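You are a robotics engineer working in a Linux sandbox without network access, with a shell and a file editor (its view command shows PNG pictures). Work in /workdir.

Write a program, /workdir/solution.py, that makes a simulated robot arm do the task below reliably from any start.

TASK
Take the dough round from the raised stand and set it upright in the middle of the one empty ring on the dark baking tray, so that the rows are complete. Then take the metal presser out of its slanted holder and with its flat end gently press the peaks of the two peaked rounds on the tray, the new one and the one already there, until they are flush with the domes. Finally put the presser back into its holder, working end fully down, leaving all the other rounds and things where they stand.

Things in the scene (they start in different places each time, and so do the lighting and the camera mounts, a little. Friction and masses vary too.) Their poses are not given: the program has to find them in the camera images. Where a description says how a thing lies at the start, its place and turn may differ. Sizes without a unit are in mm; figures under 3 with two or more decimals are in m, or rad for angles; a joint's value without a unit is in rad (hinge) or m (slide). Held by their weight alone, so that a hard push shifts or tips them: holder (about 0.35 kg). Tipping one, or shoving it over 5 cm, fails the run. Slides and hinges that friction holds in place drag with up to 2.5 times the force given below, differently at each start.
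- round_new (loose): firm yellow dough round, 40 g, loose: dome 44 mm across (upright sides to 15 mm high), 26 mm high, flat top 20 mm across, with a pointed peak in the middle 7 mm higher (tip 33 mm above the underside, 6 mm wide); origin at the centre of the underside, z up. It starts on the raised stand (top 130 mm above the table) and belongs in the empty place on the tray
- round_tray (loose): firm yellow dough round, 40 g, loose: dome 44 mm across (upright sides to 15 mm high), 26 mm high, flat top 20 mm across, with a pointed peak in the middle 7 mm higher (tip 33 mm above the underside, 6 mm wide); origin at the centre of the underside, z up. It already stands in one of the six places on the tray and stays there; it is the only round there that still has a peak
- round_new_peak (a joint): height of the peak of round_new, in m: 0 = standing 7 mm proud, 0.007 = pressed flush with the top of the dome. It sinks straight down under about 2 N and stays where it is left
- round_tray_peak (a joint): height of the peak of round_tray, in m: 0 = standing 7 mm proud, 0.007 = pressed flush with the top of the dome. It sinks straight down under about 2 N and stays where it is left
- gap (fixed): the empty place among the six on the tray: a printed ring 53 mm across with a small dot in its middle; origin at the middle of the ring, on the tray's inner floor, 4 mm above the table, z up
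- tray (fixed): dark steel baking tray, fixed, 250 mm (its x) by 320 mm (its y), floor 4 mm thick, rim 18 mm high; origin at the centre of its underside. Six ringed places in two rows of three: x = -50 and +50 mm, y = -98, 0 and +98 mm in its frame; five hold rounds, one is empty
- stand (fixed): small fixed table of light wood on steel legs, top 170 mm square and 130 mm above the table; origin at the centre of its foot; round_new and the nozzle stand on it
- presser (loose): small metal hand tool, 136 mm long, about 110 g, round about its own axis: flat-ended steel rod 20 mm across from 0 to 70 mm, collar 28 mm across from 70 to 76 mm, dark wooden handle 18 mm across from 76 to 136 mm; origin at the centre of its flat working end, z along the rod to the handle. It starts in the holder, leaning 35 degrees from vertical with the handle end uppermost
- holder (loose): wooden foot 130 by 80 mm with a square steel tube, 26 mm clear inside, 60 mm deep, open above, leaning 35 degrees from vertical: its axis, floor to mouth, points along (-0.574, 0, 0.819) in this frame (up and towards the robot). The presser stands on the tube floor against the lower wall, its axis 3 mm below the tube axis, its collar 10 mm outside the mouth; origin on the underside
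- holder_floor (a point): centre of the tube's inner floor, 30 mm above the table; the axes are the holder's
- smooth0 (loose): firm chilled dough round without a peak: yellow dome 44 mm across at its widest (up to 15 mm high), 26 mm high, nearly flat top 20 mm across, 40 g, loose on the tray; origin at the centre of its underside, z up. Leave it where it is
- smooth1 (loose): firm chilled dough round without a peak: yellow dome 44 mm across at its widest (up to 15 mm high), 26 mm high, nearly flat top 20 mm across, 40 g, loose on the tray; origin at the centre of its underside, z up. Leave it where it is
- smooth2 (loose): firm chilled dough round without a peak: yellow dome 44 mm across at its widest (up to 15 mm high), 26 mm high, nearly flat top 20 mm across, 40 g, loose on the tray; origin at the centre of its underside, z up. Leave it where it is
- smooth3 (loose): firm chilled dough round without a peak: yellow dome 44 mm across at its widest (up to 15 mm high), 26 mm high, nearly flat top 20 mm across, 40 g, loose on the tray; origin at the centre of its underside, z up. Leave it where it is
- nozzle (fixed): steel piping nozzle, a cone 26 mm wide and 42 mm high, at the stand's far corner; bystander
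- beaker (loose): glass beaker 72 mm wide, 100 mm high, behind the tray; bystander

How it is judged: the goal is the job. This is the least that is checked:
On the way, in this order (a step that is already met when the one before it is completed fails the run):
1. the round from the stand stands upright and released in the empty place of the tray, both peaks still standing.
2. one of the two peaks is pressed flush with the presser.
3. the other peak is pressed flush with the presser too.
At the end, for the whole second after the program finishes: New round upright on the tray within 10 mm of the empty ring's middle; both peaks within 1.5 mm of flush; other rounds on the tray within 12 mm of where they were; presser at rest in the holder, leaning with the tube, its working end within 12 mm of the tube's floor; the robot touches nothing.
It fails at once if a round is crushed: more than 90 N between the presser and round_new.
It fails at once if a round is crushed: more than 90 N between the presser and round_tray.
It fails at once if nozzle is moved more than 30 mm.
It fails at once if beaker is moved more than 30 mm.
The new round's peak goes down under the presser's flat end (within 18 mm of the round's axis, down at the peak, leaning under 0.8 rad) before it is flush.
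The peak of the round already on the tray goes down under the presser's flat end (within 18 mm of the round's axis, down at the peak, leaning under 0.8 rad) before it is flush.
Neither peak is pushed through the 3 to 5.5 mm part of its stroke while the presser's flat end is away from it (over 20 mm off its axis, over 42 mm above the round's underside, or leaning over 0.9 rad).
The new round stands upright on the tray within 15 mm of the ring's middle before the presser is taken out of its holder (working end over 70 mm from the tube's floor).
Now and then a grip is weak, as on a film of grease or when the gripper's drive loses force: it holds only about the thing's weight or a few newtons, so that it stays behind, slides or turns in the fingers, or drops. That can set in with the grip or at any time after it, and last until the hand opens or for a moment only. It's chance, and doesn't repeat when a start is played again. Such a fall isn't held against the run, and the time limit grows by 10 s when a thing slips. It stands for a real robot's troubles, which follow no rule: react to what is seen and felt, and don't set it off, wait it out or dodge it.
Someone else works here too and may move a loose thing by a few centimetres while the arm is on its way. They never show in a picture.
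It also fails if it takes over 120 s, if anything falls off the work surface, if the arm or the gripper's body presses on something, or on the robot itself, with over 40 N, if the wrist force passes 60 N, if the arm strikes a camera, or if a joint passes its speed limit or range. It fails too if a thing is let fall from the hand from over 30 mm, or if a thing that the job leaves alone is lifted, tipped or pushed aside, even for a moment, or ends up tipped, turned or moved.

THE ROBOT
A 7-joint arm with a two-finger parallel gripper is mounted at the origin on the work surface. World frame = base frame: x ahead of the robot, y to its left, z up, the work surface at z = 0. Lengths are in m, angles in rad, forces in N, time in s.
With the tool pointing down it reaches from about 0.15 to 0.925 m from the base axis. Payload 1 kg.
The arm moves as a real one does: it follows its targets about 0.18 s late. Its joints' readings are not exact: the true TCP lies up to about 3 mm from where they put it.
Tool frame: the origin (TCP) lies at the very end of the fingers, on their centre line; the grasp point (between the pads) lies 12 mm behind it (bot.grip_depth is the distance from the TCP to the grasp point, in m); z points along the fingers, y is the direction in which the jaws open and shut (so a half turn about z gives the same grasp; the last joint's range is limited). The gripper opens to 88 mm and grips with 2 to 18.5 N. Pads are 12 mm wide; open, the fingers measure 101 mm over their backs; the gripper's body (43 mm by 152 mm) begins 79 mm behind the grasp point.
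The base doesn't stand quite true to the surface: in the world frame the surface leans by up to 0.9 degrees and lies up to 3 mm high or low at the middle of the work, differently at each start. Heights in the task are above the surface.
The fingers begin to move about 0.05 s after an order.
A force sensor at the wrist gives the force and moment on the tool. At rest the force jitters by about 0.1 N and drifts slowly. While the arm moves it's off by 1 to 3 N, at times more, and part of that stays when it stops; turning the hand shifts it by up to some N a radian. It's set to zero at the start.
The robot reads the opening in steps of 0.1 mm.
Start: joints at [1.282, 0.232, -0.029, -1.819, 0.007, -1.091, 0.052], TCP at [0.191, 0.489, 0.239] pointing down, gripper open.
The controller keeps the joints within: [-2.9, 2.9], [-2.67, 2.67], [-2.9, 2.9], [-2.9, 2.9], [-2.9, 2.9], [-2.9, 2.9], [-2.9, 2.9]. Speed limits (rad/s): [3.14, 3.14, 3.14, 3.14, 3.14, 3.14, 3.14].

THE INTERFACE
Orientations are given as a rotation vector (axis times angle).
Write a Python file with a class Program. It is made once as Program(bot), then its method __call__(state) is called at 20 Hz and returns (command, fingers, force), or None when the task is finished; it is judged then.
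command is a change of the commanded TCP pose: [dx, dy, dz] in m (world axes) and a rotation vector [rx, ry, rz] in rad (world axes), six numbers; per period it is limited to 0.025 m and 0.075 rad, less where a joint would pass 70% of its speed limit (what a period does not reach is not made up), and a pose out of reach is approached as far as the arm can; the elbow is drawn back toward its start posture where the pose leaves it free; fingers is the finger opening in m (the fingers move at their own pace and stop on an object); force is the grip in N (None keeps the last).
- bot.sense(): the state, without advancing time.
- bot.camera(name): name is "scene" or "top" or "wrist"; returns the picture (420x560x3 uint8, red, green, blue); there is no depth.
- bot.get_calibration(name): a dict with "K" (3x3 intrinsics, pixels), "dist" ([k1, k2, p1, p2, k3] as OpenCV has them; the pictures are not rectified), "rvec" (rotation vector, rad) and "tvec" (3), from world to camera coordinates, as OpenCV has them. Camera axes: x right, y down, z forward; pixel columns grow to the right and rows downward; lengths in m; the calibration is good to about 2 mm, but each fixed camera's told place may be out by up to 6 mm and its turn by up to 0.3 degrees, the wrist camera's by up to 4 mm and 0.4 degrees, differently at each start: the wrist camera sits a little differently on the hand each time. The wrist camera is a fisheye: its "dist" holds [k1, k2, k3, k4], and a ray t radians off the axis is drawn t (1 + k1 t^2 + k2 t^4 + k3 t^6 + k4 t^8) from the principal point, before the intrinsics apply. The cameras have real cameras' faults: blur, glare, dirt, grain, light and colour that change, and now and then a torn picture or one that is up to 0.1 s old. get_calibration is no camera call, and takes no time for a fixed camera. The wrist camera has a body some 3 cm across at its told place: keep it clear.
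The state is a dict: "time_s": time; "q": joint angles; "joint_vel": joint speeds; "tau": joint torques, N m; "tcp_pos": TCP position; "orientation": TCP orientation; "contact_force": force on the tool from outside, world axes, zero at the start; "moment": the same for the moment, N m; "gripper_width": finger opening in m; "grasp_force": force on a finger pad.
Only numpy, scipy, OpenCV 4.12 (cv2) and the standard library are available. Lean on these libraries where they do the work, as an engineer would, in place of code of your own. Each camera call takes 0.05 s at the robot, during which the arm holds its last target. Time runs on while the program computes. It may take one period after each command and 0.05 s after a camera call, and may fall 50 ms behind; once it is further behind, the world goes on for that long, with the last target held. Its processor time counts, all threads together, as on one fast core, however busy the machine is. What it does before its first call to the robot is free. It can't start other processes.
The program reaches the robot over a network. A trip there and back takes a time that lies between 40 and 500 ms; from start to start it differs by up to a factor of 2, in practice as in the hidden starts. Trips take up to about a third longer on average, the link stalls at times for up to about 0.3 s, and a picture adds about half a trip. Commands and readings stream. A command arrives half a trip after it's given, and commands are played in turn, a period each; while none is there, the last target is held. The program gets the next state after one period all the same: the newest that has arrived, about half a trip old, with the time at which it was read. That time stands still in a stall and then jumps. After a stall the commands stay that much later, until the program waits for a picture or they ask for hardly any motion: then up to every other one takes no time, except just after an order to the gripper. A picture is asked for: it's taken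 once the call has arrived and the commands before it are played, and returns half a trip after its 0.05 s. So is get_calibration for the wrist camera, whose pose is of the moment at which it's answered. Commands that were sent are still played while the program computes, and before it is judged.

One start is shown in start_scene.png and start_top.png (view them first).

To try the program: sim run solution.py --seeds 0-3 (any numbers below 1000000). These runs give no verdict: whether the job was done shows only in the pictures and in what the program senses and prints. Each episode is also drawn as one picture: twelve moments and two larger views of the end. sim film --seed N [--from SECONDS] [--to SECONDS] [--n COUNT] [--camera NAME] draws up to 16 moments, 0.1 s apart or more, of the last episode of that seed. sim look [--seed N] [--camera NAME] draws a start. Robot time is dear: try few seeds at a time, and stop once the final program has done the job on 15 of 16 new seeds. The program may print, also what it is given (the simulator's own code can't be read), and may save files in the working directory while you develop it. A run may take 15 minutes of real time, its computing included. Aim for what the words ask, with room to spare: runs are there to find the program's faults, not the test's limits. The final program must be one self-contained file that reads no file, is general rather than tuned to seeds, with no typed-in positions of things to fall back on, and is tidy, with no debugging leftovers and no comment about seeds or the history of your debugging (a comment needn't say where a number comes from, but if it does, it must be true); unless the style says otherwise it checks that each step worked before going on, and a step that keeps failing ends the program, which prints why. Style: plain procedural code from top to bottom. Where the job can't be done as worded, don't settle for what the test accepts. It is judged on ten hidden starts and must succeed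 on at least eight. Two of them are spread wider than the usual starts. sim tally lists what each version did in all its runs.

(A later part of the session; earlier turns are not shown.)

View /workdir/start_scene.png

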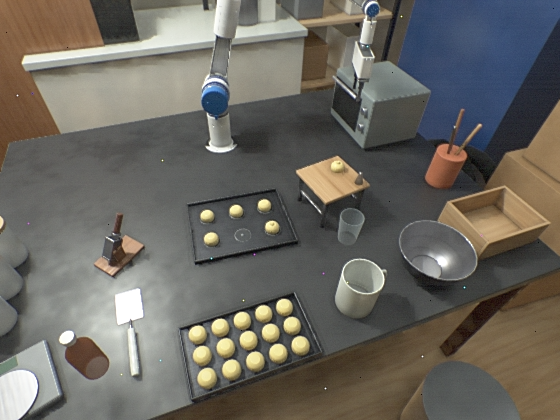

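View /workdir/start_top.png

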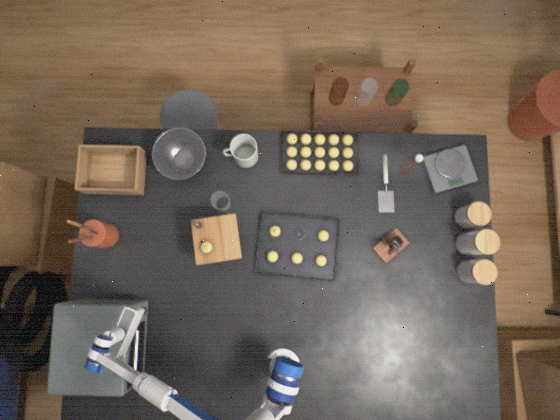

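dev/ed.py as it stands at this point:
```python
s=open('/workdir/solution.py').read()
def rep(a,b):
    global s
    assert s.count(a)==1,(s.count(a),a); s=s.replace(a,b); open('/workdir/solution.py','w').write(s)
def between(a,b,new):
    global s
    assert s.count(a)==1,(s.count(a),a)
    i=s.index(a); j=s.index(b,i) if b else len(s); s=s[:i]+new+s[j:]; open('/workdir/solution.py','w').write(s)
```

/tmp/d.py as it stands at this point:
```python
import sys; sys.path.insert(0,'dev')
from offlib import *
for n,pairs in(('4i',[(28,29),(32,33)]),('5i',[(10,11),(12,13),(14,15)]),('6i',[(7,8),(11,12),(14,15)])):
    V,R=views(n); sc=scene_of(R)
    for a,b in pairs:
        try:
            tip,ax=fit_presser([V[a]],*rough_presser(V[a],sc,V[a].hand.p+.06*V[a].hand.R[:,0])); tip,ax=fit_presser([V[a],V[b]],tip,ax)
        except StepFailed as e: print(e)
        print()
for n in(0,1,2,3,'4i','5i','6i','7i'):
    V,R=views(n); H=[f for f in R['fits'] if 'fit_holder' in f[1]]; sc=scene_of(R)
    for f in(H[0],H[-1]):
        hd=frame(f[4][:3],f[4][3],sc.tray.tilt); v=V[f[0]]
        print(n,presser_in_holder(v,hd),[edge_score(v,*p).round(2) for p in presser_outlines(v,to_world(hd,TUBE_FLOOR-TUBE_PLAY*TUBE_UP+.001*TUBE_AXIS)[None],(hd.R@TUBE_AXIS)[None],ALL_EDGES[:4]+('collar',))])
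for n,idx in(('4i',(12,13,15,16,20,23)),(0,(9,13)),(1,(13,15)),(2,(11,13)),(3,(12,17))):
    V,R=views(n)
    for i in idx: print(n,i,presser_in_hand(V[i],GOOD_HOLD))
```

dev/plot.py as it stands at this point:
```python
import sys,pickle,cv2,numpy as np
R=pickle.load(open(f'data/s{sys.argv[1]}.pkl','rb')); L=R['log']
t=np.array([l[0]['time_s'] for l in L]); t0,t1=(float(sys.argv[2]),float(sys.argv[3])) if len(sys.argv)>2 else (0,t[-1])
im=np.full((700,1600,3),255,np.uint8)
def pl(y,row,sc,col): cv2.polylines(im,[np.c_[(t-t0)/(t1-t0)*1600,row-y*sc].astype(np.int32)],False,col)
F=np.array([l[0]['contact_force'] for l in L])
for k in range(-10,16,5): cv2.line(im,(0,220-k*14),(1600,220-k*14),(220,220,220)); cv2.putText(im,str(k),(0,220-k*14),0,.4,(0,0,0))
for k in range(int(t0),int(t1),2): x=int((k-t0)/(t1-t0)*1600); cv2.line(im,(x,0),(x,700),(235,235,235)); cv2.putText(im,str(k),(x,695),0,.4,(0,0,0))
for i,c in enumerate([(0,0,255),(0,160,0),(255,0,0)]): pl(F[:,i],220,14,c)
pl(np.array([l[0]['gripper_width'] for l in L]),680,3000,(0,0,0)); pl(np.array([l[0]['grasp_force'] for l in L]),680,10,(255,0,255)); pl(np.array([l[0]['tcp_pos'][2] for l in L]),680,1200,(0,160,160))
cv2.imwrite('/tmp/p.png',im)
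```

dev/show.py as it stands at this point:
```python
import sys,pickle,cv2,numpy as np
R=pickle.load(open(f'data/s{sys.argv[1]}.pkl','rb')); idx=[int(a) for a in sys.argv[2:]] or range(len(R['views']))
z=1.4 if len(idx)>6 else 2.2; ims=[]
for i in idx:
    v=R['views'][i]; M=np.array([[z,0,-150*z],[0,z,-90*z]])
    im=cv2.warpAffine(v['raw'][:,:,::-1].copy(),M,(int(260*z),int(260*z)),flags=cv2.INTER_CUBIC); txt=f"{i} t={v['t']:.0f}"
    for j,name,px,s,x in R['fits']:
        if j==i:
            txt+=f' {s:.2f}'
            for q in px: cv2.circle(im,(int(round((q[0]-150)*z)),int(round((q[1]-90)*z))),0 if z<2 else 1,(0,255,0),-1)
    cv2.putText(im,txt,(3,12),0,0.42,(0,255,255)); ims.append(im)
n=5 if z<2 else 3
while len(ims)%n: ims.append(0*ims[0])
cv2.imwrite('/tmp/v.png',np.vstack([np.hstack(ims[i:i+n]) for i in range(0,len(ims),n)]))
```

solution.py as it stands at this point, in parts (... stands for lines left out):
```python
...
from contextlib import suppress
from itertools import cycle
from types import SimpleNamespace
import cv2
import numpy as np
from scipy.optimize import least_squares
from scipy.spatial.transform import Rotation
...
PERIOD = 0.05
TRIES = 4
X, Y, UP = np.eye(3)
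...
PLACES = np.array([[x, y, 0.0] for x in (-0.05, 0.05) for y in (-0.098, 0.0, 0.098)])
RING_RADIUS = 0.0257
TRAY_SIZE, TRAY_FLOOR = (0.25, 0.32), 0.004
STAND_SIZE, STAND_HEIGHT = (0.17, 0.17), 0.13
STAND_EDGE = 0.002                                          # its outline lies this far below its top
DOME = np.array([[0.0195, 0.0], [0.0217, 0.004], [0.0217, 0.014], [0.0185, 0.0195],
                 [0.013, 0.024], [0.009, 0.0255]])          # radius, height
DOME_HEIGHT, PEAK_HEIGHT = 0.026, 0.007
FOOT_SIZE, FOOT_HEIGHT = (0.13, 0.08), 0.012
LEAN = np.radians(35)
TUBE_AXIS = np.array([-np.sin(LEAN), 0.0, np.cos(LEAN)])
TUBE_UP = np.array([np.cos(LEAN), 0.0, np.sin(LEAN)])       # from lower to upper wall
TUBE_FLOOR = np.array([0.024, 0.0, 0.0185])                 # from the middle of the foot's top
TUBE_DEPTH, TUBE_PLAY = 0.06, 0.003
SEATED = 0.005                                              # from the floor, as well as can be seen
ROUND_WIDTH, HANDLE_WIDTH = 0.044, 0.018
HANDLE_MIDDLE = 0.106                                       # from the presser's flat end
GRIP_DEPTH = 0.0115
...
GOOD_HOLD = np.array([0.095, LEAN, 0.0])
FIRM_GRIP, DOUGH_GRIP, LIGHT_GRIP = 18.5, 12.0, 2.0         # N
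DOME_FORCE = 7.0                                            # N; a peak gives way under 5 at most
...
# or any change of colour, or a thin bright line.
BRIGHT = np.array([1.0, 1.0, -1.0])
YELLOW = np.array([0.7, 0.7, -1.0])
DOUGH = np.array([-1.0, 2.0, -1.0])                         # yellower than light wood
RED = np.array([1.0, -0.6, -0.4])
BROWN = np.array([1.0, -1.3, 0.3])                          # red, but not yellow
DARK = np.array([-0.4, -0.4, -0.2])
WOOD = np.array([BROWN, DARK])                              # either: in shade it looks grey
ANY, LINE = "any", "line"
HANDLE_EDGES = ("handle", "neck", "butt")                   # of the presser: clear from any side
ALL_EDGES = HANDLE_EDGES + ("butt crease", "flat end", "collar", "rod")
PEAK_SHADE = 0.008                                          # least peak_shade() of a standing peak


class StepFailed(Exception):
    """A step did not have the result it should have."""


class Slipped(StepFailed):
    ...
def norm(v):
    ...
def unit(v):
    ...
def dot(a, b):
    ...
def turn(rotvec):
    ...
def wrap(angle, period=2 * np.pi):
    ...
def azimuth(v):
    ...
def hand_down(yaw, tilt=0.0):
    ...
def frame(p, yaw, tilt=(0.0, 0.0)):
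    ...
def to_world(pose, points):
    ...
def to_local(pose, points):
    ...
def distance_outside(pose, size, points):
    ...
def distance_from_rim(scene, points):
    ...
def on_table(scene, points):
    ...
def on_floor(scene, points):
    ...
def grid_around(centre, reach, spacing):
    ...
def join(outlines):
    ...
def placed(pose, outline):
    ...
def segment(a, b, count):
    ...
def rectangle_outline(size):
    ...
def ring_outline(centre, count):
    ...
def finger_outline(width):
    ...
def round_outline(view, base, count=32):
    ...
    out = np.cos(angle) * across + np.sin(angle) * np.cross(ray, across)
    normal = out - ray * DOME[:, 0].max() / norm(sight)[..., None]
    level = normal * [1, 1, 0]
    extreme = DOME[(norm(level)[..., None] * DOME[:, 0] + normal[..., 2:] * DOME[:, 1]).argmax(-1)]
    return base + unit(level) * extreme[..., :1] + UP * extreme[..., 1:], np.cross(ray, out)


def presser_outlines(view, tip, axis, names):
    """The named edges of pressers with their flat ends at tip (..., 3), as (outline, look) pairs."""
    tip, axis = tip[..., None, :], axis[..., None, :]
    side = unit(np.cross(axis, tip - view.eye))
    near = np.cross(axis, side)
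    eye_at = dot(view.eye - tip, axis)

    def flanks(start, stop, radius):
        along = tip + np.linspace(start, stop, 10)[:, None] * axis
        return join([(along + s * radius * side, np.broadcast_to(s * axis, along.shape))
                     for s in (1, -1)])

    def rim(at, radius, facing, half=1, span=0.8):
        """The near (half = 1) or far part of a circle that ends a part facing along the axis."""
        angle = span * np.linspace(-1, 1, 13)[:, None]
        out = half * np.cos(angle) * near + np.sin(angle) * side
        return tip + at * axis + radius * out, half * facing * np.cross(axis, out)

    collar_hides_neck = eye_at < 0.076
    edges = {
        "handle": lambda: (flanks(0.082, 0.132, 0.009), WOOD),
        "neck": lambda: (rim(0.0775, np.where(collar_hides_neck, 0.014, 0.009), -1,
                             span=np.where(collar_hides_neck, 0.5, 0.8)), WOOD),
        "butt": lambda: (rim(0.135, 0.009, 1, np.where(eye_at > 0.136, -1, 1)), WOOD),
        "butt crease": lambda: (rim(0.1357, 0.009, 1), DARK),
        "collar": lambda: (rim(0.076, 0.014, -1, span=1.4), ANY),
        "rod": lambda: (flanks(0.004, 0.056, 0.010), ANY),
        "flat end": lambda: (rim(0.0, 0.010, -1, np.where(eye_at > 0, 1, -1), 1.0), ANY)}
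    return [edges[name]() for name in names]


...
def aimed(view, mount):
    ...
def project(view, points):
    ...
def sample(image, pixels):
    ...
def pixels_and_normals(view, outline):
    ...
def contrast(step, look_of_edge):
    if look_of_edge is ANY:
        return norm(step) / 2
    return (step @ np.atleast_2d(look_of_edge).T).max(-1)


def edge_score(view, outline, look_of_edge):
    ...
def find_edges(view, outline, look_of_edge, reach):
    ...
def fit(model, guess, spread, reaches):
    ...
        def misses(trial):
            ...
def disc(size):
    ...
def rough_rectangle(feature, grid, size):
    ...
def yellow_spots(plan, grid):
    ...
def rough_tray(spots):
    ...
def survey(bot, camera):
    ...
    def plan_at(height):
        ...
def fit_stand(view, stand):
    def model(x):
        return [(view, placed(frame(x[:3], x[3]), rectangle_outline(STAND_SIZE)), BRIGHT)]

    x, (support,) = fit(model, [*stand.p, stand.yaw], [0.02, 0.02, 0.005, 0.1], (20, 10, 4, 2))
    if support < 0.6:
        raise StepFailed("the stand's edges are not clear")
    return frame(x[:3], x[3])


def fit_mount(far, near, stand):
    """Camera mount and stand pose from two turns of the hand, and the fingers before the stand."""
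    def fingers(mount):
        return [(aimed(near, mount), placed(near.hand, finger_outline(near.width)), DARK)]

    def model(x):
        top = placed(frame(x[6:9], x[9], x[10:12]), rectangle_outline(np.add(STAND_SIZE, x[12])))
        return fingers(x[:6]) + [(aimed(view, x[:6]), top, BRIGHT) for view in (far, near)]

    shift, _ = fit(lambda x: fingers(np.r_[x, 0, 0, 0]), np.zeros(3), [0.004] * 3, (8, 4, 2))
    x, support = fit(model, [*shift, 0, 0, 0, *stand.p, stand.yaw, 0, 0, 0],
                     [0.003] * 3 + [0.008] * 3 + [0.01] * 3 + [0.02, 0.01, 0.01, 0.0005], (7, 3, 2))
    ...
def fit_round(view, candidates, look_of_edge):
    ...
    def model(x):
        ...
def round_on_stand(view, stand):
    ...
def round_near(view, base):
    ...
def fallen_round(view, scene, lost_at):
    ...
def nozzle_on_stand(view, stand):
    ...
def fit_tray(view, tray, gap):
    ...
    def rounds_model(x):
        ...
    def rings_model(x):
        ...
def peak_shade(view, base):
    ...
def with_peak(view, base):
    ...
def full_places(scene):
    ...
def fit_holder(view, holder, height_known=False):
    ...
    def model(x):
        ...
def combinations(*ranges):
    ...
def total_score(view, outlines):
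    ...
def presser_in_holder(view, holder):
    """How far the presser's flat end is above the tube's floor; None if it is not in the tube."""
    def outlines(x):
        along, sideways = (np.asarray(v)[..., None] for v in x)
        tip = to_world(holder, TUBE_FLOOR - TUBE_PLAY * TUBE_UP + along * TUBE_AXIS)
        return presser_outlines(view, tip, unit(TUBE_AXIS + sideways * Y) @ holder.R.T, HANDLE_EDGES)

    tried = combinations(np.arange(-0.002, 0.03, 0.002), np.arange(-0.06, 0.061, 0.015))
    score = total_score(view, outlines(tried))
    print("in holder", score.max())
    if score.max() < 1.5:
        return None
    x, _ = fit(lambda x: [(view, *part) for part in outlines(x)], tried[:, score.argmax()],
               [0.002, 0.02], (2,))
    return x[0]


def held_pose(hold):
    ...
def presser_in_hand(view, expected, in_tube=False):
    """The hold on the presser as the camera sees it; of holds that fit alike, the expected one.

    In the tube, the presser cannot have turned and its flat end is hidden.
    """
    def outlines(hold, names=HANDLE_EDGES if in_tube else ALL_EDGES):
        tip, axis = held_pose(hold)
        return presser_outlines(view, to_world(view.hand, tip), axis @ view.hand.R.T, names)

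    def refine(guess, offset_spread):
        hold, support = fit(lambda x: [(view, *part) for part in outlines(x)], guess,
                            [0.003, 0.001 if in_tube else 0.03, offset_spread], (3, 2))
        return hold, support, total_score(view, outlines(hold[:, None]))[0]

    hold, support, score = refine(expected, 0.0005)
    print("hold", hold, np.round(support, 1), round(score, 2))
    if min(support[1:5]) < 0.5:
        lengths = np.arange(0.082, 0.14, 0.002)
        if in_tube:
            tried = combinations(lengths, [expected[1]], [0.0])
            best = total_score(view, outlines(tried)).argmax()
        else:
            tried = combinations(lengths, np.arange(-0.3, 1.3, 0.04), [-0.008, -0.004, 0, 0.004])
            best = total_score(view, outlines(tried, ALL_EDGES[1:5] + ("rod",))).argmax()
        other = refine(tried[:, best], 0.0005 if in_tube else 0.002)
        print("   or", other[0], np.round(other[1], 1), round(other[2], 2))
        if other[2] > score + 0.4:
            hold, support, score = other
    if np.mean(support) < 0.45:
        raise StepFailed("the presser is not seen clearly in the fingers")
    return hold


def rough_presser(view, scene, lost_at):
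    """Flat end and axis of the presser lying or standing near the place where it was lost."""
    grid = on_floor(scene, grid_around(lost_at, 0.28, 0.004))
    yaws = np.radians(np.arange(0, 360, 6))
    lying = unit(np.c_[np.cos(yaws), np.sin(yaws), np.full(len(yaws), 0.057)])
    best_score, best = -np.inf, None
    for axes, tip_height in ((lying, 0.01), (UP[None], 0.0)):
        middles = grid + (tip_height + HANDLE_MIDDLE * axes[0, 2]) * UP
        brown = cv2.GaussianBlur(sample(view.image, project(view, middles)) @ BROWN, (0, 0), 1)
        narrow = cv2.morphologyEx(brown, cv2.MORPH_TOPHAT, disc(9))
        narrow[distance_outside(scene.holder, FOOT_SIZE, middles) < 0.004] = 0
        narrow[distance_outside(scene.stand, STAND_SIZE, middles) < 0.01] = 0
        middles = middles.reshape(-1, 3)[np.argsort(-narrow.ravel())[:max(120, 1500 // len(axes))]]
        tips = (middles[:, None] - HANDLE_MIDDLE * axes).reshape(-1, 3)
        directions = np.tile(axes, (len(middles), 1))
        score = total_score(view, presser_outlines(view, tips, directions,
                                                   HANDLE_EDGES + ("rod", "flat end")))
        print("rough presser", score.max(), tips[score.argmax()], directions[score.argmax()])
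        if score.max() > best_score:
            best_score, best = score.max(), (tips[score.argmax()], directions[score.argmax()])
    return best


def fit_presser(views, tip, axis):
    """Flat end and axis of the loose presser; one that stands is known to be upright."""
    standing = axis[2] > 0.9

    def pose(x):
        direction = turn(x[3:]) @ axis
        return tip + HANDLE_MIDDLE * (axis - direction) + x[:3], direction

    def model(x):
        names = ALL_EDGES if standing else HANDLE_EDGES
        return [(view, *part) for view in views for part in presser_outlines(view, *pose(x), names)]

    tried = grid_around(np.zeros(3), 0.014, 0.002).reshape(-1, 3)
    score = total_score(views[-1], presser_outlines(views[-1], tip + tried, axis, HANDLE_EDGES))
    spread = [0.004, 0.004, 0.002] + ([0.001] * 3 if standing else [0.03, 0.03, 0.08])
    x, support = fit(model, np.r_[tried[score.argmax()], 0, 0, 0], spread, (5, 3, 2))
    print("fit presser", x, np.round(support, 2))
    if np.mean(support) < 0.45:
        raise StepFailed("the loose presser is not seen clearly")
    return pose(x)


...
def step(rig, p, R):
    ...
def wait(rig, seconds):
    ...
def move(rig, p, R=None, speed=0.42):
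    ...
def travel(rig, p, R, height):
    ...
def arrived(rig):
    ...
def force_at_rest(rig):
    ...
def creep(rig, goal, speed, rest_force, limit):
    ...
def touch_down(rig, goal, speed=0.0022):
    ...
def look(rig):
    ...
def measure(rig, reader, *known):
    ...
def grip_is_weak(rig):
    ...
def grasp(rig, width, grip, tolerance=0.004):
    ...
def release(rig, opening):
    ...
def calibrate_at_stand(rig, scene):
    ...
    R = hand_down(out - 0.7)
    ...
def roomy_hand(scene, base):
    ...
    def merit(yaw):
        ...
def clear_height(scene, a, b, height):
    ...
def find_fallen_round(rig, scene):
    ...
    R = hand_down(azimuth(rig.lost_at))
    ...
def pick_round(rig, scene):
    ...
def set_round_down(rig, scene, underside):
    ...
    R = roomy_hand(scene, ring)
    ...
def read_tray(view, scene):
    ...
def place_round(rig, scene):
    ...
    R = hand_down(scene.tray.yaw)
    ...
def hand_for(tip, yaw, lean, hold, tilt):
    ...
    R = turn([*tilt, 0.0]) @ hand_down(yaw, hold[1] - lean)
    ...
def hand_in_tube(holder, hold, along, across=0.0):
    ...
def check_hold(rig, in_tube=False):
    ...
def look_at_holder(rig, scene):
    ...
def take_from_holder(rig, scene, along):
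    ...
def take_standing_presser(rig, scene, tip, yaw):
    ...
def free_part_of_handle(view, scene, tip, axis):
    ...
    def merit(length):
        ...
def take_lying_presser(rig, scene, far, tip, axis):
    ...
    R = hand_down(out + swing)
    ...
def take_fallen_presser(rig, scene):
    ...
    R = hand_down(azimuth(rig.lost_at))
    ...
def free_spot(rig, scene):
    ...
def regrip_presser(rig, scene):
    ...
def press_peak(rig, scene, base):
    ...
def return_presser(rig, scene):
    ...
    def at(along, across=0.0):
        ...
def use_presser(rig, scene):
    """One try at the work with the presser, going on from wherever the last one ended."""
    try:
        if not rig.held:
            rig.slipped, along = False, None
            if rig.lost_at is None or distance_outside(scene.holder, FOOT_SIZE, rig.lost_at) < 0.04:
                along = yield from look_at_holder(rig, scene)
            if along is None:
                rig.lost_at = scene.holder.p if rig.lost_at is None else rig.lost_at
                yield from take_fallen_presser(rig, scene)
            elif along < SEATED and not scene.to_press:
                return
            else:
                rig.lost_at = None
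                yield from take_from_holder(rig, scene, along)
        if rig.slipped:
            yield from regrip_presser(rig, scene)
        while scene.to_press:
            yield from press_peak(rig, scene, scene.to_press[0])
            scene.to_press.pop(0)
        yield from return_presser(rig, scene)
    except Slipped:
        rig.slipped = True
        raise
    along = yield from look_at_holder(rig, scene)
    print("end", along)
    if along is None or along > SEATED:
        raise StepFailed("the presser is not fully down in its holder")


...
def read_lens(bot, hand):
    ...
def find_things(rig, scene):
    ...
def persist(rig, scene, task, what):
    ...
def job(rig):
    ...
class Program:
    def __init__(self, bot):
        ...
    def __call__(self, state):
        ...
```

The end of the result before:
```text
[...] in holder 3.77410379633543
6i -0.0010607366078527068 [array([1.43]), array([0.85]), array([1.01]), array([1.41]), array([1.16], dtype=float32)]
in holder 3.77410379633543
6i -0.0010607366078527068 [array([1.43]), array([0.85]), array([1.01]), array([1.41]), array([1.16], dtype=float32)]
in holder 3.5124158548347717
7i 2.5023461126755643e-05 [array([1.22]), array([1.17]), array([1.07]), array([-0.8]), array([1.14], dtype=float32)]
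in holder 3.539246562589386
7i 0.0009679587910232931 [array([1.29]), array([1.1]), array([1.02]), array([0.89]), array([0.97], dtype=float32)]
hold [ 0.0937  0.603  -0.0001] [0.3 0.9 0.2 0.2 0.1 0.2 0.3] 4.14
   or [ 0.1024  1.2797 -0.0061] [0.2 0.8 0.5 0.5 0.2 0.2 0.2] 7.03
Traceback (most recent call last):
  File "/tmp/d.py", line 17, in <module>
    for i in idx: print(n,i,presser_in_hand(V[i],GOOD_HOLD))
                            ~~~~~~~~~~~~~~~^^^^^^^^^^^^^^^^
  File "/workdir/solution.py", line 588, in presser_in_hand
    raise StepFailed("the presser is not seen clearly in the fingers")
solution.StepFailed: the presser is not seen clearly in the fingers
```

```bash
cd /workdir; python3 - <<'E'
import sys; sys.path.insert(0,'dev')
from ed import *
rep("WOOD = np.array([BROWN, DARK])                              # either: in shade it looks grey","WOOD = BROWN + 0.2 * DARK                                   # in shade the handle looks grey")
rep("""    if look_of_edge is ANY:
        return norm(step) / 2
    return (step @ np.atleast_2d(look_of_edge).T).max(-1)""","    return norm(step) / 2 if look_of_edge is ANY else step @ look_of_edge")
E
python3 /tmp/d.py | sed 's/array(//g; s/, dtype=float32//g'
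```

```text
rough presser 5.763504598472762 [ 0.9495 -0.0607  0.0133] [-0.8646 -0.4992  0.0569]
rough presser 4.920604309850662 [ 0.7858 -0.2657  0.0046] [0. 0. 1.]
fit presser [-0.0029 -0.0003 -0.0003 -0.0109  0.019  -0.0373] [0.4  0.85 0.85]
fit presser [ 0.0016  0.0034 -0.0024 -0.0082  0.0154 -0.0156] [0.4  0.92 0.77 0.45 0.   0.  ]
the loose presser is not seen clearly

rough presser 5.759024266956007 [ 0.544  -0.363   0.0181] [-0.9766  0.2076  0.0569]
rough presser 4.204156284627603 [ 0.4605 -0.345   0.0079] [0. 0. 1.]
fit presser [ 0.0015 -0.0018 -0.0008 -0.0005 -0.0025  0.0038] [0.95 1.   0.54]
fit presser [ 0.0003  0.0007 -0.0022 -0.0033 -0.016   0.0015] [0.85 1.   0.69 0.9  1.   0.  ]

rough presser 6.0800943768592965 [0.5202 0.0041 0.0133] [0.9929 0.1044 0.0569]
rough presser 4.067488290993703 [ 0.5295 -0.0008  0.0035] [0. 0. 1.]
fit presser [-0.0008 -0.0011  0.0005  0.0019 -0.0183  0.0224] [0.9  0.85 0.23]
fit presser [-0.0008 -0.0014  0.0016  0.0031 -0.024   0.0054] [0.7  0.85 0.31 0.65 0.85 0.92]

rough presser 5.893045470332835 [ 0.5215 -0.0069  0.0132] [0.9929 0.1044 0.0569]
rough presser 5.305505318423152 [ 0.8908 -0.1758 -0.0038] [0. 0. 1.]
fit presser [ 0.0011 -0.0019  0.0004  0.0009 -0.0072 -0.0386] [0.9 0.  1. ]
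fit presser [-0.0029 -0.0009  0.0009  0.0018 -0.0265  0.0084] [0.55 1.   0.   0.45 0.92 0.46]

rough presser 5.575040483364141 [ 0.5275 -0.0501  0.0132] [0.8646 0.4992 0.0569]
rough presser 5.335839738237648 [ 0.8912 -0.1812 -0.0039] [0. 0. 1.]
fit presser [ 0.0004 -0.001   0.0008  0.0044 -0.0071 -0.0604] [1.   1.   0.31]
fit presser [-0.0001 -0.0006  0.0007  0.0178 -0.0359 -0.013 ] [0.8  1.   0.31 0.5  0.85 0.77]

rough presser 4.463196064188597 [ 0.9004 -0.1843  0.0114] [-0.5868  0.8077  0.0569]
rough presser 4.682581488515234 [ 0.7982 -0.2027  0.0011] [0. 0. 1.]
fit presser [-0.0004  0.0017 -0.     -0.     -0.      0.    ] [0.05 0.69 0.   0.   0.85 0.15 0.  ]
the loose presser is not seen clearly

rough presser 3.9677327036861048 [ 0.7703 -0.3922  0.0096] [ 0.4992 -0.8646  0.0569]
rough presser 4.30265101878082 [ 0.8152 -0.5158 -0.0005] [0. 0. 1.]
fit presser [-0.0004 -0.0015 -0.0003 -0.0001 -0.0001 -0.    ] [0.95 0.85 0.23 0.   0.69 0.38 0.05]
fit presser [-0.0147 -0.0062 -0.0002 -0.0003 -0.0001 -0.    ] [0.75 0.23 0.23 0.08 0.54 0.15 0.35 0.65 0.85 0.15 0.38 0.31 0.15 0.3 ]
the loose presser is not seen clearly

rough presser 4.151439712127326 [ 0.7667 -0.3928  0.0096] [ 0.4992 -0.8646  0.0569]
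rough presser 4.405075265510952 [ 0.8636 -0.2804  0.0003] [0. 0. 1.]
fit presser [ 0.0016  0.0035  0.     -0.     -0.     -0.    ] [0.45 0.77 0.31 0.15 0.08 0.   0.25]
the loose presser is not seen clearly

in holder 3.1372757328775576
0 -0.001801884480944923 [[0.93]), [0.85]), [0.58]), [0.56]), [1.15])]
in holder 3.135301838208697
0 -0.0002779278454083485 [[1.02]), [0.97]), [1.]), [1.35]), [1.07])]
in holder 3.2894841732924913
1 8.496374885675098e-05 [[0.84]), [1.17]), [1.2]), [1.41]), [1.19])]
in holder 3.532435918849222
1 0.00179905536756777 [[0.84]), [1.13]), [1.33]), [0.91]), [1.24])]
in holder 2.4578592408439013
2 -0.0002663766807545012 [[0.54]), [0.76]), [0.87]), [0.75]), [1.1])]
in holder 2.4488561012662213
2 -1.512721443097941e-05 [[0.78]), [0.76]), [0.93]), [0.83]), [1.15])]
in holder 3.1240585968530956
3 0.0011568652870149571 [[0.86]), [0.88]), [1.16]), [0.85]), [1.11])]
in holder 3.0581237039166327
3 0.0017678601953764294 [[0.98]), [0.84]), [1.15]), [1.06]), [0.94])]
in holder 3.7235879040007642
4i -0.00041202888974838797 [[1.26]), [1.09]), [1.27]), [1.44]), [1.24])]
in holder 1.5419625172718376
4i -0.0001839906839171584 [[-0.26]), [0.21]), [0.21]), [0.16]), [1.3])]
in holder 3.1085097537177555
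5i -2.7954532607561526e-05 [[0.66]), [1.09]), [1.11]), [1.39]), [1.2])]
in holder 3.197370620048164
5i 0.0005496692736248695 [[0.68]), [0.91]), [0.94]), [1.33]), [1.3])]
in holder 2.531906090544206
6i -0.000690597716916033 [[0.71]), [0.58]), [0.96]), [1.41]), [1.16])]
in holder 2.531906090544206
6i -0.000690597716916033 [[0.71]), [0.58]), [0.96]), [1.41]), [1.16])]
in holder 3.2703313664144686
7i -0.00018488175834098565 [[1.04]), [1.]), [1.05]), [-0.8]), [1.14])]
in holder 3.318395442180594
7i 0.0020345243606156947 [[1.17]), [1.09]), [1.07]), [0.89]), [0.97])]
hold [ 0.0937  0.6028 -0.0001] [0.3 0.9 0.2 0.2 0.1 0.2 0.3] 3.25
   or [0.095  0.3164 0.    ] [0.3 1.  0.2 0.6 0.8 0.4 1. ] 6.5
4i 12 [0.095  0.3164 0.    ]
hold [ 0.0943  0.5857 -0.0002] [0.2 0.8 0.  0.2 0.2 0.5 0.4] 3.85
   or [ 0.0989  0.3119 -0.0029] [0.4 1.  0.9 0.2 1.  0.7 1. ] 8.14
4i 13 [ 0.0989  0.3119 -0.0029]
hold [ 0.0971  0.6035 -0.0002] [0.4 0.8 0.  1.  1.  0.9 1. ] 5.9
   or [ 0.0998  0.6402 -0.0058] [0.6 0.8 0.5 0.  1.  0.8 1. ] 8.64
4i 15 [ 0.0998  0.6402 -0.0058]
hold [0.0963 0.6443 0.0002] [0.3 0.5 0.2 0.2 1.  0.3 1. ] 4.32
   or [ 0.1063  0.6339 -0.0068] [0.5 1.  0.7 0.  1.  1.  0.9] 8.35
4i 16 [ 0.1063  0.6339 -0.0068]
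hold [ 0.0951  0.5815 -0.0003] [0.2 0.3 0.  0.8 1.  0.4 0.8] 5.34
   or [ 0.0984  0.6485 -0.009 ] [0.4 0.7 0.3 0.9 1.  0.8 1. ] 8.63
4i 20 [ 0.0984  0.6485 -0.009 ]
hold [ 0.0958  0.5686 -0.0004] [0.2 0.  0.  0.8 1.  0.3 0.8] 7.64
   or [ 0.0984  0.6279 -0.0081] [0.5 0.5 0.5 0.7 1.  0.4 1. ] 8.52
4i 23 [ 0.0984  0.6279 -0.0081]
hold [ 0.0966  0.6126 -0.0003] [0.4 0.6 0.9 0.8 0.8 0.9 0.8] 7.46
0 9 [ 0.0966  0.6126 -0.0003]
hold [ 0.0965  0.6061 -0.0004] [0.6 0.5 0.9 1.  1.  0.8 1. ] 7.62
0 13 [ 0.0965  0.6061 -0.0004]
hold [ 0.0946  0.6249 -0.0001] [0.5 0.6 0.8 0.4 0.5 0.9 1. ] 8.25
   or [ 0.0948  0.6594 -0.0013] [0.5 0.6 1.  0.6 0.4 0.9 1. ] 8.23
1 13 [ 0.0946  0.6249 -0.0001]
hold [ 0.0943  0.619  -0.0001] [0.6 0.6 1.  0.6 1.  0.5 1. ] 8.3
1 15 [ 0.0943  0.619  -0.0001]
hold [ 0.0945  0.6254 -0.0001] [0.4 0.6 1.  0.4 0.7 0.6 0.8] 6.82
   or [ 0.0948  0.6436 -0.0019] [0.4 0.5 1.  0.5 0.7 0.5 0.9] 7.03
2 11 [ 0.0945  0.6254 -0.0001]
hold [ 0.0945  0.619  -0.0003] [0.4 0.7 0.9 0.5 1.  0.7 0.8] 6.82
2 13 [ 0.0945  0.619  -0.0003]
hold [ 0.094   0.6299 -0.0001] [0.6 1.  1.  0.2 1.  0.7 1. ] 8.51
   or [ 0.094   0.6344 -0.0005] [0.6 1.  1.  0.2 1.  0.8 1. ] 8.53
3 12 [ 0.094   0.6299 -0.0001]
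hold [ 0.0973  0.6135 -0.0002] [0.8 0.8 0.  1.  1.  0.7 1. ] 7.53
   or [ 0.0984  0.6299 -0.0025] [0.9 0.8 0.8 0.7 1.  0.6 1. ] 7.84
3 17 [ 0.0973  0.6135 -0.0002]
```

```bash
cd /workdir; python3 - <<'E'
import sys; sys.path.insert(0,'dev')
from ed import *
rep("def presser_outlines(view, tip, axis, names):","def presser_outlines(view, tip, axis, names, wood=WOOD):")
rep("0.132, 0.009), WOOD)","0.132, 0.009), wood)"); rep("0.5, 0.8)), WOOD)","0.5, 0.8)), wood)"); rep("-1, 1)), WOOD)","-1, 1)), wood)")
between("HANDLE_EDGES = (","PEAK_SHADE = 0.008",'''HANDLE_EDGES = ("handle", "neck", "butt")                   # of the presser: clear from any side
UPPER_EDGES = HANDLE_EDGES + ("butt crease", "collar")      # those outside the tube
ALL_EDGES = UPPER_EDGES + ("rod", "flat end")
''')
rep("if score.max() < 1.5:","if score.max() < 1.9:")
rep("names=HANDLE_EDGES if in_tube else ALL_EDGES","names=UPPER_EDGES if in_tube else ALL_EDGES")
rep("        return hold, support, total_score","        return hold, dict(zip(ALL_EDGES, support)), total_score")
rep('np.round(support, 1), round(score, 2))','np.round(list(support.values()), 1), round(score, 2))')
rep('np.round(other[1], 1)','np.round(list(other[1].values()), 1)')
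rep("    if min(support[1:5]) < 0.5:",'''    ends = support["neck"], max(support["butt"], support["butt crease"]), support.get("flat end", 1)
    if min(ends) < 0.7:''')
rep('ALL_EDGES[1:5] + ("rod",)','ALL_EDGES[1:]')
rep('''    if np.mean(support) < 0.45:
        raise StepFailed("the presser is not seen clearly in''','''    if np.mean(list(support.values())) < 0.4:
        raise StepFailed("the presser is not seen clearly in''')
rep("other[2] > score + 0.4","other[2] > score + 0.6")
rep('HANDLE_EDGES + ("rod", "flat end")))','HANDLE_EDGES + ("rod", "flat end"), BROWN))')
rep('''        narrow[distance_outside(scene.holder, FOOT_SIZE, middles) < 0.004] = 0
        narrow[distance_outside(scene.stand, STAND_SIZE, middles) < 0.01] = 0
''','''        narrow[(distance_outside(scene.holder, FOOT_SIZE, middles) < 0.004)
               | (distance_outside(scene.stand, STAND_SIZE, middles) < 0.01)
               | (norm(middles) > 0.8)] = 0
''')
between("    def model(x):\n        names = ALL_EDGES if standing","    spread = [0.004, 0.004, 0.002]",'''    names, wood = (ALL_EDGES, WOOD) if standing else (HANDLE_EDGES, BROWN)

    def model(x):
        return [(view, *part) for view in views for part in presser_outlines(view, *pose(x), names, wood)]

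    tried = grid_around(np.zeros(3), 0.014, 0.002).reshape(-1, 3)
    score = total_score(views[-1], presser_outlines(views[-1], tip + tried, axis, names, wood))
''')
rep('''    if np.mean(support) < 0.45:
        raise StepFailed("the loose''','''    if np.mean(support) < 0.55:
        raise StepFailed("the loose''')
between("            rig.slipped, along = False, None","            elif along < SEATED",'''            rig.slipped, along = False, None
            if rig.lost_at is None or distance_outside(scene.holder, FOOT_SIZE, rig.lost_at) < 0.04:
                along = yield from look_at_holder(rig, scene)
            if along is None and rig.lost_at is None and scene.to_press:
                along = 0.0                 # not seen, but never lost: the grasp will tell
            if along is None:
                rig.lost_at = scene.holder.p if rig.lost_at is None else rig.lost_at
                yield from take_fallen_presser(rig, scene)
''')
E
python3 /tmp/d.py | grep -A2 "^rough\|clearly" | grep -v "^$\|--"| head -50; . dev/inj.sh;  inj 6 "[('drop','presser',1,2.6)]"
```

```text
rough presser 4.994233502076373 [ 0.5511 -0.3527  0.0181] [-0.9929  0.1044  0.0569]
rough presser 4.001502891852955 [ 0.4938 -0.3457  0.0076] [0. 0. 1.]
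fit presser [-0.0026  0.0005 -0.0006 -0.0023 -0.0184 -0.0255] [0.95 1.   0.  ]
fit presser [ 0.0018 -0.0001 -0.0031 -0.0118 -0.0882 -0.0058] [0.95 1.   0.92 0.55 1.   0.46]
rough presser 5.56661622707365 [ 0.544  -0.363   0.0181] [-0.9766  0.2076  0.0569]
rough presser 4.188961145774467 [ 0.4605 -0.345   0.0079] [0. 0. 1.]
fit presser [ 0.0018 -0.0019 -0.0017 -0.0007 -0.0036  0.0041] [1. 1. 1.]
fit presser [-0.0001  0.0002 -0.0028 -0.0054 -0.0267  0.0082] [1.  1.  1.  0.6 1.  0. ]
rough presser 5.555319792342677 [ 0.522  -0.0068  0.0133] [0.9766 0.2076 0.0569]
rough presser 4.527048715617999 [ 0.5135 -0.0008  0.0036] [0. 0. 1.]
fit presser [ 0.0007 -0.0019  0.0002  0.0018 -0.0074 -0.0467] [0.95 0.46 1.  ]
fit presser [-0.0011 -0.0007 -0.      0.0005 -0.0034  0.0043] [0.85 0.38 0.92 0.95 0.69 1.  ]
rough presser 6.201884663626816 [ 0.5215 -0.0069  0.0132] [0.9929 0.1044 0.0569]
rough presser 4.489862911826393 [0.6188 0.0482 0.0037] [0. 0. 1.]
fit presser [ 0.0005 -0.0015  0.0002  0.0005 -0.0043 -0.0131] [1.   0.62 1.  ]
fit presser [-0.0003 -0.0009 -0.0022  0.0029 -0.0321 -0.0068] [0.95 0.77 1.   0.95 0.54 1.  ]
rough presser 5.852863241940129 [ 0.5315 -0.0501  0.0132] [0.8646 0.4992 0.0569]
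rough presser 4.668991803005815 [0.6392 0.0148 0.0033] [0. 0. 1.]
fit presser [-0.002   0.0002 -0.0003  0.0003  0.0002 -0.047 ] [1. 1. 1.]
fit presser [-0.0002 -0.0007 -0.0017  0.0179 -0.035  -0.0171] [0.85 1.   1.   0.95 0.46 1.  ]
rough presser 3.896126057742694 [ 0.8489 -0.1255  0.0121] [-0.7419  0.668   0.0569]
rough presser 3.541459010051634 [ 0.7742 -0.1307  0.0017] [0. 0. 1.]
fit presser [ 0.002   0.0032 -0.0003 -0.0057 -0.0059 -0.0253] [0.45 0.38 0.77]
the loose presser is not seen clearly
rough presser 3.051689514752029 [ 0.6522 -0.4251  0.0114] [0.1044 0.9929 0.0569]
rough presser 4.3327236769937 [ 0.6352 -0.3638  0.0014] [0. 0. 1.]
fit presser [ 0.0017  0.0004 -0.0005 -0.      0.      0.    ] [0.35 0.08 1.   0.38 0.08 0.35 0.08]
the loose presser is not seen clearly
rough presser 3.2813530268830426 [ 0.7403 -0.3995  0.0114] [-0.9121  0.4061  0.0569]
rough presser 4.1499552193227345 [ 0.6396 -0.3604  0.0014] [0. 0. 1.]
fit presser [ 0.0001 -0.0017 -0.0001 -0.     -0.0001 -0.    ] [0.45 0.23 0.77 0.23 0.   0.3  0.23]
the loose presser is not seen clearly
in holder 3.1372757328775576
seed 6: ran (114.5 s, 2.04 s of it while the program computed)
  peaks (forces smoothed over 0.04 s; joint_speed as a share of its limit): {'wrist_N': 8.04, 'joint_speed': 0.36}
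  printed:
    touch True [0. 0. 0.] [0.    0.    0.001]
    shades 0.11952523 [0.0004 0.0006 0.0002 0.0013 0.085 ]
    off 0.0018650525401620458
    in holder 2.255026102452246
    hold [ 0.0942  0.6109 -0.    ] [0.5 0.2 1.  1.  0.5] 5.27
       or [ 0.0942  0.6109 -0.0001] [0.5 0.2 1.  1.  0.6] 5.28
    INJECT ('drop', 'presser', 1, 2.6) 33.4167 [ 0.5322 -0.2495  0.1714]
    34.2 s, using the presser: it slipped out of the fingers
    rough presser 5.503073452350565 [ 0.5356 -0.2545  0.0133] [-0.8646  0.4992  0.0569]
    rough presser 3.2346638368903937 [ 0.5399 -0.2536  0.0024] [0. 0. 1.]
    fit presser [ 0.0007  0.0014 -0.0001  0.0004  0.0008 -0.0047] [0.55 0.85 0.77]
    fit presser [0.0003 0.0007 0.0011 0.0061 0.0104 0.0078] [0.55 0.85 0.69 0.4  0.85 0.92]
    hold [ 0.1031  0.5844 -0.0001] [0.6 1.  0.  1.  1.  1.  1. ] 6.04
    stood [0.     0.     0.0018]
    fit presser [ 0.0013  0.0003  0.     -0.      0.      0.    ] [1.   0.46 0.   1.   1.   1.   0.38]
    57.0 s, using the presser: the fingers closed to 18 mm with 6.7 N
    rough presser 3.3822295957930963 [0.5071 0.1276 0.0179] [ 0.4992 -0.8646  0.0569]
    rough presser 4.122917889175309 [ 0.424  -0.22    0.0034] [0. 0. 1.]
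    fit presser [-0.0023  0.0002 -0.0008  0.      0.      0.    ] [1.   0.92 0.23 0.   0.77 0.6  0.85]
    fit presser [-0.0007  0.0009  0.0019 -0.0001 -0.      0.    ] [1.   1.   0.   0.92 0.85 1.   0.77]
    64.3 s, using the presser: the fingers closed to 18 mm with 4.5 N
    rough presser 3.4668165858498123 [0.5167 0.1335 0.0182] [-0.1044 -0.9929  0.0569]
    rough presser 4.0754566381154085 [ 0.4217 -0.2198  0.0034] [0. 0. 1.]
    fit presser [-0.0003  0.0007  0.      0.     -0.0001 -0.    ] [1.   0.46 0.31 0.62 0.92 0.1  0.77]
    fit presser [-0.0002  0.0008  0.0013 -0.      0.      0.    ] [1.   0.92 0.   0.92 1.   1.   0.85]
    hold [ 0.0955  0.6017 -0.0002] [0.4 0.7 0.  1.  0.8 1.  1. ] 6.11
       or [ 0.0971  0.6211 -0.0031] [0.6 0.6 0.7 0.  1.  1.  1. ] 8.4
    hold [ 0.0969  0.624  -0.003 ] [0.4 0.6 0.9 0.2 0.7 1.  1. ] 7.67
       or [ 0.0969  0.6226 -0.0029] [0.4 0.6 0.9 0.2 0.7 1.  1. ] 7.68
    press True -0.0011591259433291756 0.08731352 0.0004779885 86.3833
    hold [ 0.0967  0.6282 -0.003 ] [0.6 0.2 0.6 0.5 0.8 0.6 1. ] 6.63
       or [ 0.094   1.0976 -0.009 ] [0.2 0.5 0.5 0.8 0.5 0.4 0.5] 6.29
    press True -0.0013696664007079307 0.05865019 0.0018304086 96.875
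    hold [ 0.0967  0.6228 -0.003 ] [0.6 0.5 0.7 0.9 0.4 1.  1. ] 8.15
       or [ 0.0962  0.6082 -0.0015] [0.6 0.3 0.5 0.9 0.5 1.  1. ] 7.84
    hold [ 0.0966  0.6247 -0.0029] [0.6 0.7 0.8 0.9 0.5 1.  0.8] 8.0
       or [ 0.0968  0.8167 -0.0036] [0.5 0.5 0.4 0.5 0.6 0.5 0.2] 7.94
    floor 0.0009854149395661762
    in holder 2.5228686861750518
    end 0.002014253236248703
    Done at 113.0 s.
seed 6 drawn, picture: /workdir/pics/film_14_6.png
1 run
```

```bash
cd /workdir; python3 dev/plot.py 6i 30 78;  python3 dev/show.py 6i $(seq 8 22); python3 - <<'E'
import pickle
R=pickle.load(open('data/s6i.pkl','rb'))
for st,c,p in R['log']:
    if 56.3<st['time_s']<57.6 or 63.8<st['time_s']<64.8: print(round(st['time_s'],2),round(st['gripper_width'],4),round(st['grasp_force'],1),c[1],c[2])
E
```

View /tmp/v.png

```text
56.33 0.0175 18.5 0.0 18.5
56.37 0.0177 8.5 0.0 18.5
56.44 0.0177 6.7 0.043 18.5
56.48 0.0177 6.6 0.043 18.5
56.53 0.0177 6.6 0.043 18.5
56.59 0.0177 6.6 0.043 18.5
56.62 0.0177 6.6 0.043 18.5
56.68 0.0177 6.6 0.043 18.5
56.73 0.0177 6.6 0.043 18.5
56.79 0.0177 6.6 0.043 18.5
56.83 0.0199 0.0 0.043 18.5
56.88 0.0253 0.0 0.043 18.5
56.92 0.0336 0.0 0.043 18.5
56.99 0.0407 0.0 0.06 18.5
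57.04 0.0422 0.0 0.06 18.5
57.07 0.0425 0.0 0.06 18.5
57.11 0.0428 0.0 0.06 18.5
57.19 0.043 0.0 0.06 18.5
57.23 0.043 0.0 0.06 18.5
57.26 0.043 0.0 0.06 18.5
57.31 0.043 0.0 0.06 18.5
57.39 0.046 0.0 0.06 18.5
57.42 0.0506 0.0 0.06 18.5
57.48 0.0566 0.0 0.06 18.5
57.52 0.0588 0.0 0.06 18.5
57.58 0.0596 0.0 0.06 18.5
63.83 0.0178 4.5 0.043 18.5
63.88 0.0178 4.5 0.043 18.5
63.93 0.0178 4.5 0.043 18.5
63.98 0.0178 4.5 0.043 18.5
64.03 0.0178 4.5 0.043 18.5
64.08 0.0178 4.5 0.043 18.5
64.12 0.0178 4.5 0.043 18.5
64.17 0.0218 0.0 0.043 18.5
64.22 0.0294 0.0 0.043 18.5
64.29 0.039 0.0 0.06 18.5
64.32 0.0407 0.0 0.06 18.5
64.38 0.0423 0.0 0.06 18.5
64.42 0.0427 0.0 0.06 18.5
64.44 0.0428 0.0 0.06 18.5
64.49 0.043 0.0 0.06 18.5
64.56 0.043 0.0 0.06 18.5
64.59 0.043 0.0 0.06 18.5
64.69 0.0482 0.0 0.06 18.5
64.72 0.0531 0.0 0.06 18.5
64.78 0.058 0.0 0.06 18.5
```

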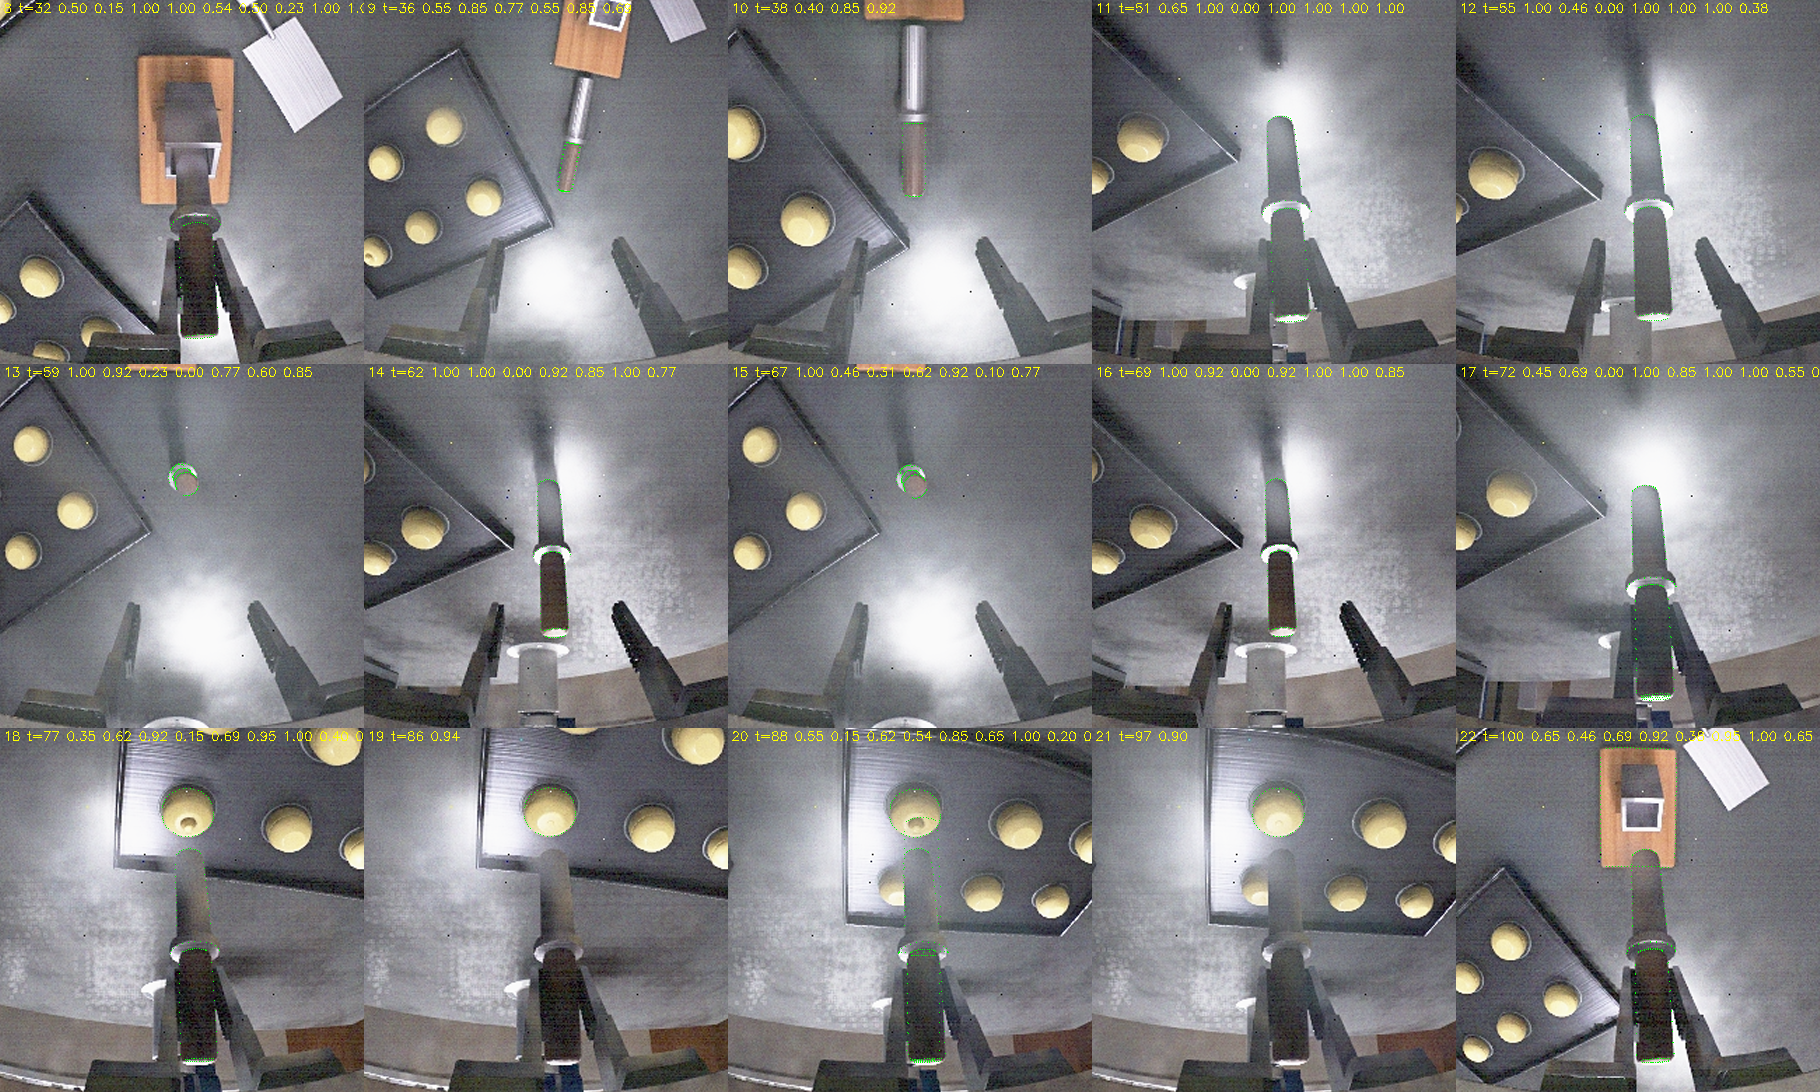

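```bash
cd /workdir; cat > dev/kin.py <<'E'
import pickle,glob,numpy as np
from scipy.spatial.transform import Rotation as Rot
from scipy.optimize import least_squares
np.set_printoptions(precision=4,suppress=True,linewidth=150)
sg=(1,1,1,-1,1,-1,1)
def fk(Q,P):
    n=len(Q);R=np.tile(np.eye(3),(n,1,1));p=np.zeros((n,3));O=[]
    for i in range(7):
        ax=np.array([0,0,1.]) if i%2==0 else np.array([0,1.,0])
        O.append(p.copy()); R=R@Rot.from_rotvec(Q[:,i:i+1]*ax*sg[i]).as_matrix(); p=p+R@P[3*i:3*i+3]
    return p,R@np.diag([-1,-1,1]),O
S=[l[0] for n in('5i','6i','7i',1,2) for l in pickle.load(open(f'data/s{n}.pkl','rb'))['log'][::15]]+[l[0] for l in pickle.load(open(glob.glob('data/ex1*')[0],'rb'))[0][::5]]
Q=np.array([s['q'] for s in S]);T=np.array([s['tcp_pos'] for s in S])
o=least_squares(lambda P:np.r_[(fk(Q,P)[0]-T).ravel(),1e-3*P*np.tile([1,1,.01],7)],np.tile([0,0,.15],7)); print(o.x.reshape(7,3),np.abs(o.fun).max())
print(Q.min(0),Q.max(0))
W=fk(Q,o.x)[2][5]; d=np.linalg.norm(W-fk(Q,o.x)[2][1],axis=1); print(np.linalg.norm(W-T,axis=1).mean(),d.max(),Q[d.argmax()],T[d.argmax()])
E
python3 dev/kin.py
```

```text
[[-0.      0.0322  0.2298]
 [-0.      0.0322  0.2604]
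 [-0.     -0.0302  0.2604]
 [ 0.     -0.0302  0.2293]
 [-0.     -0.0176  0.2293]
 [-0.     -0.0176  0.1434]
 [-0.      0.      0.1434]] 3.2199991303540605e-05
[-0.82   -0.0519 -0.4412 -2.2407 -0.1306 -1.6899 -1.0644] [ 1.2815  0.7609  0.3175 -1.3567  0.5912 -0.4934  2.726 ]
0.2872871650556797 0.7659341632434912 [ 0.1336  0.7178  0.092  -1.3591 -0.011  -1.6883  0.0694] [0.5751 0.0872 0.1626]
```

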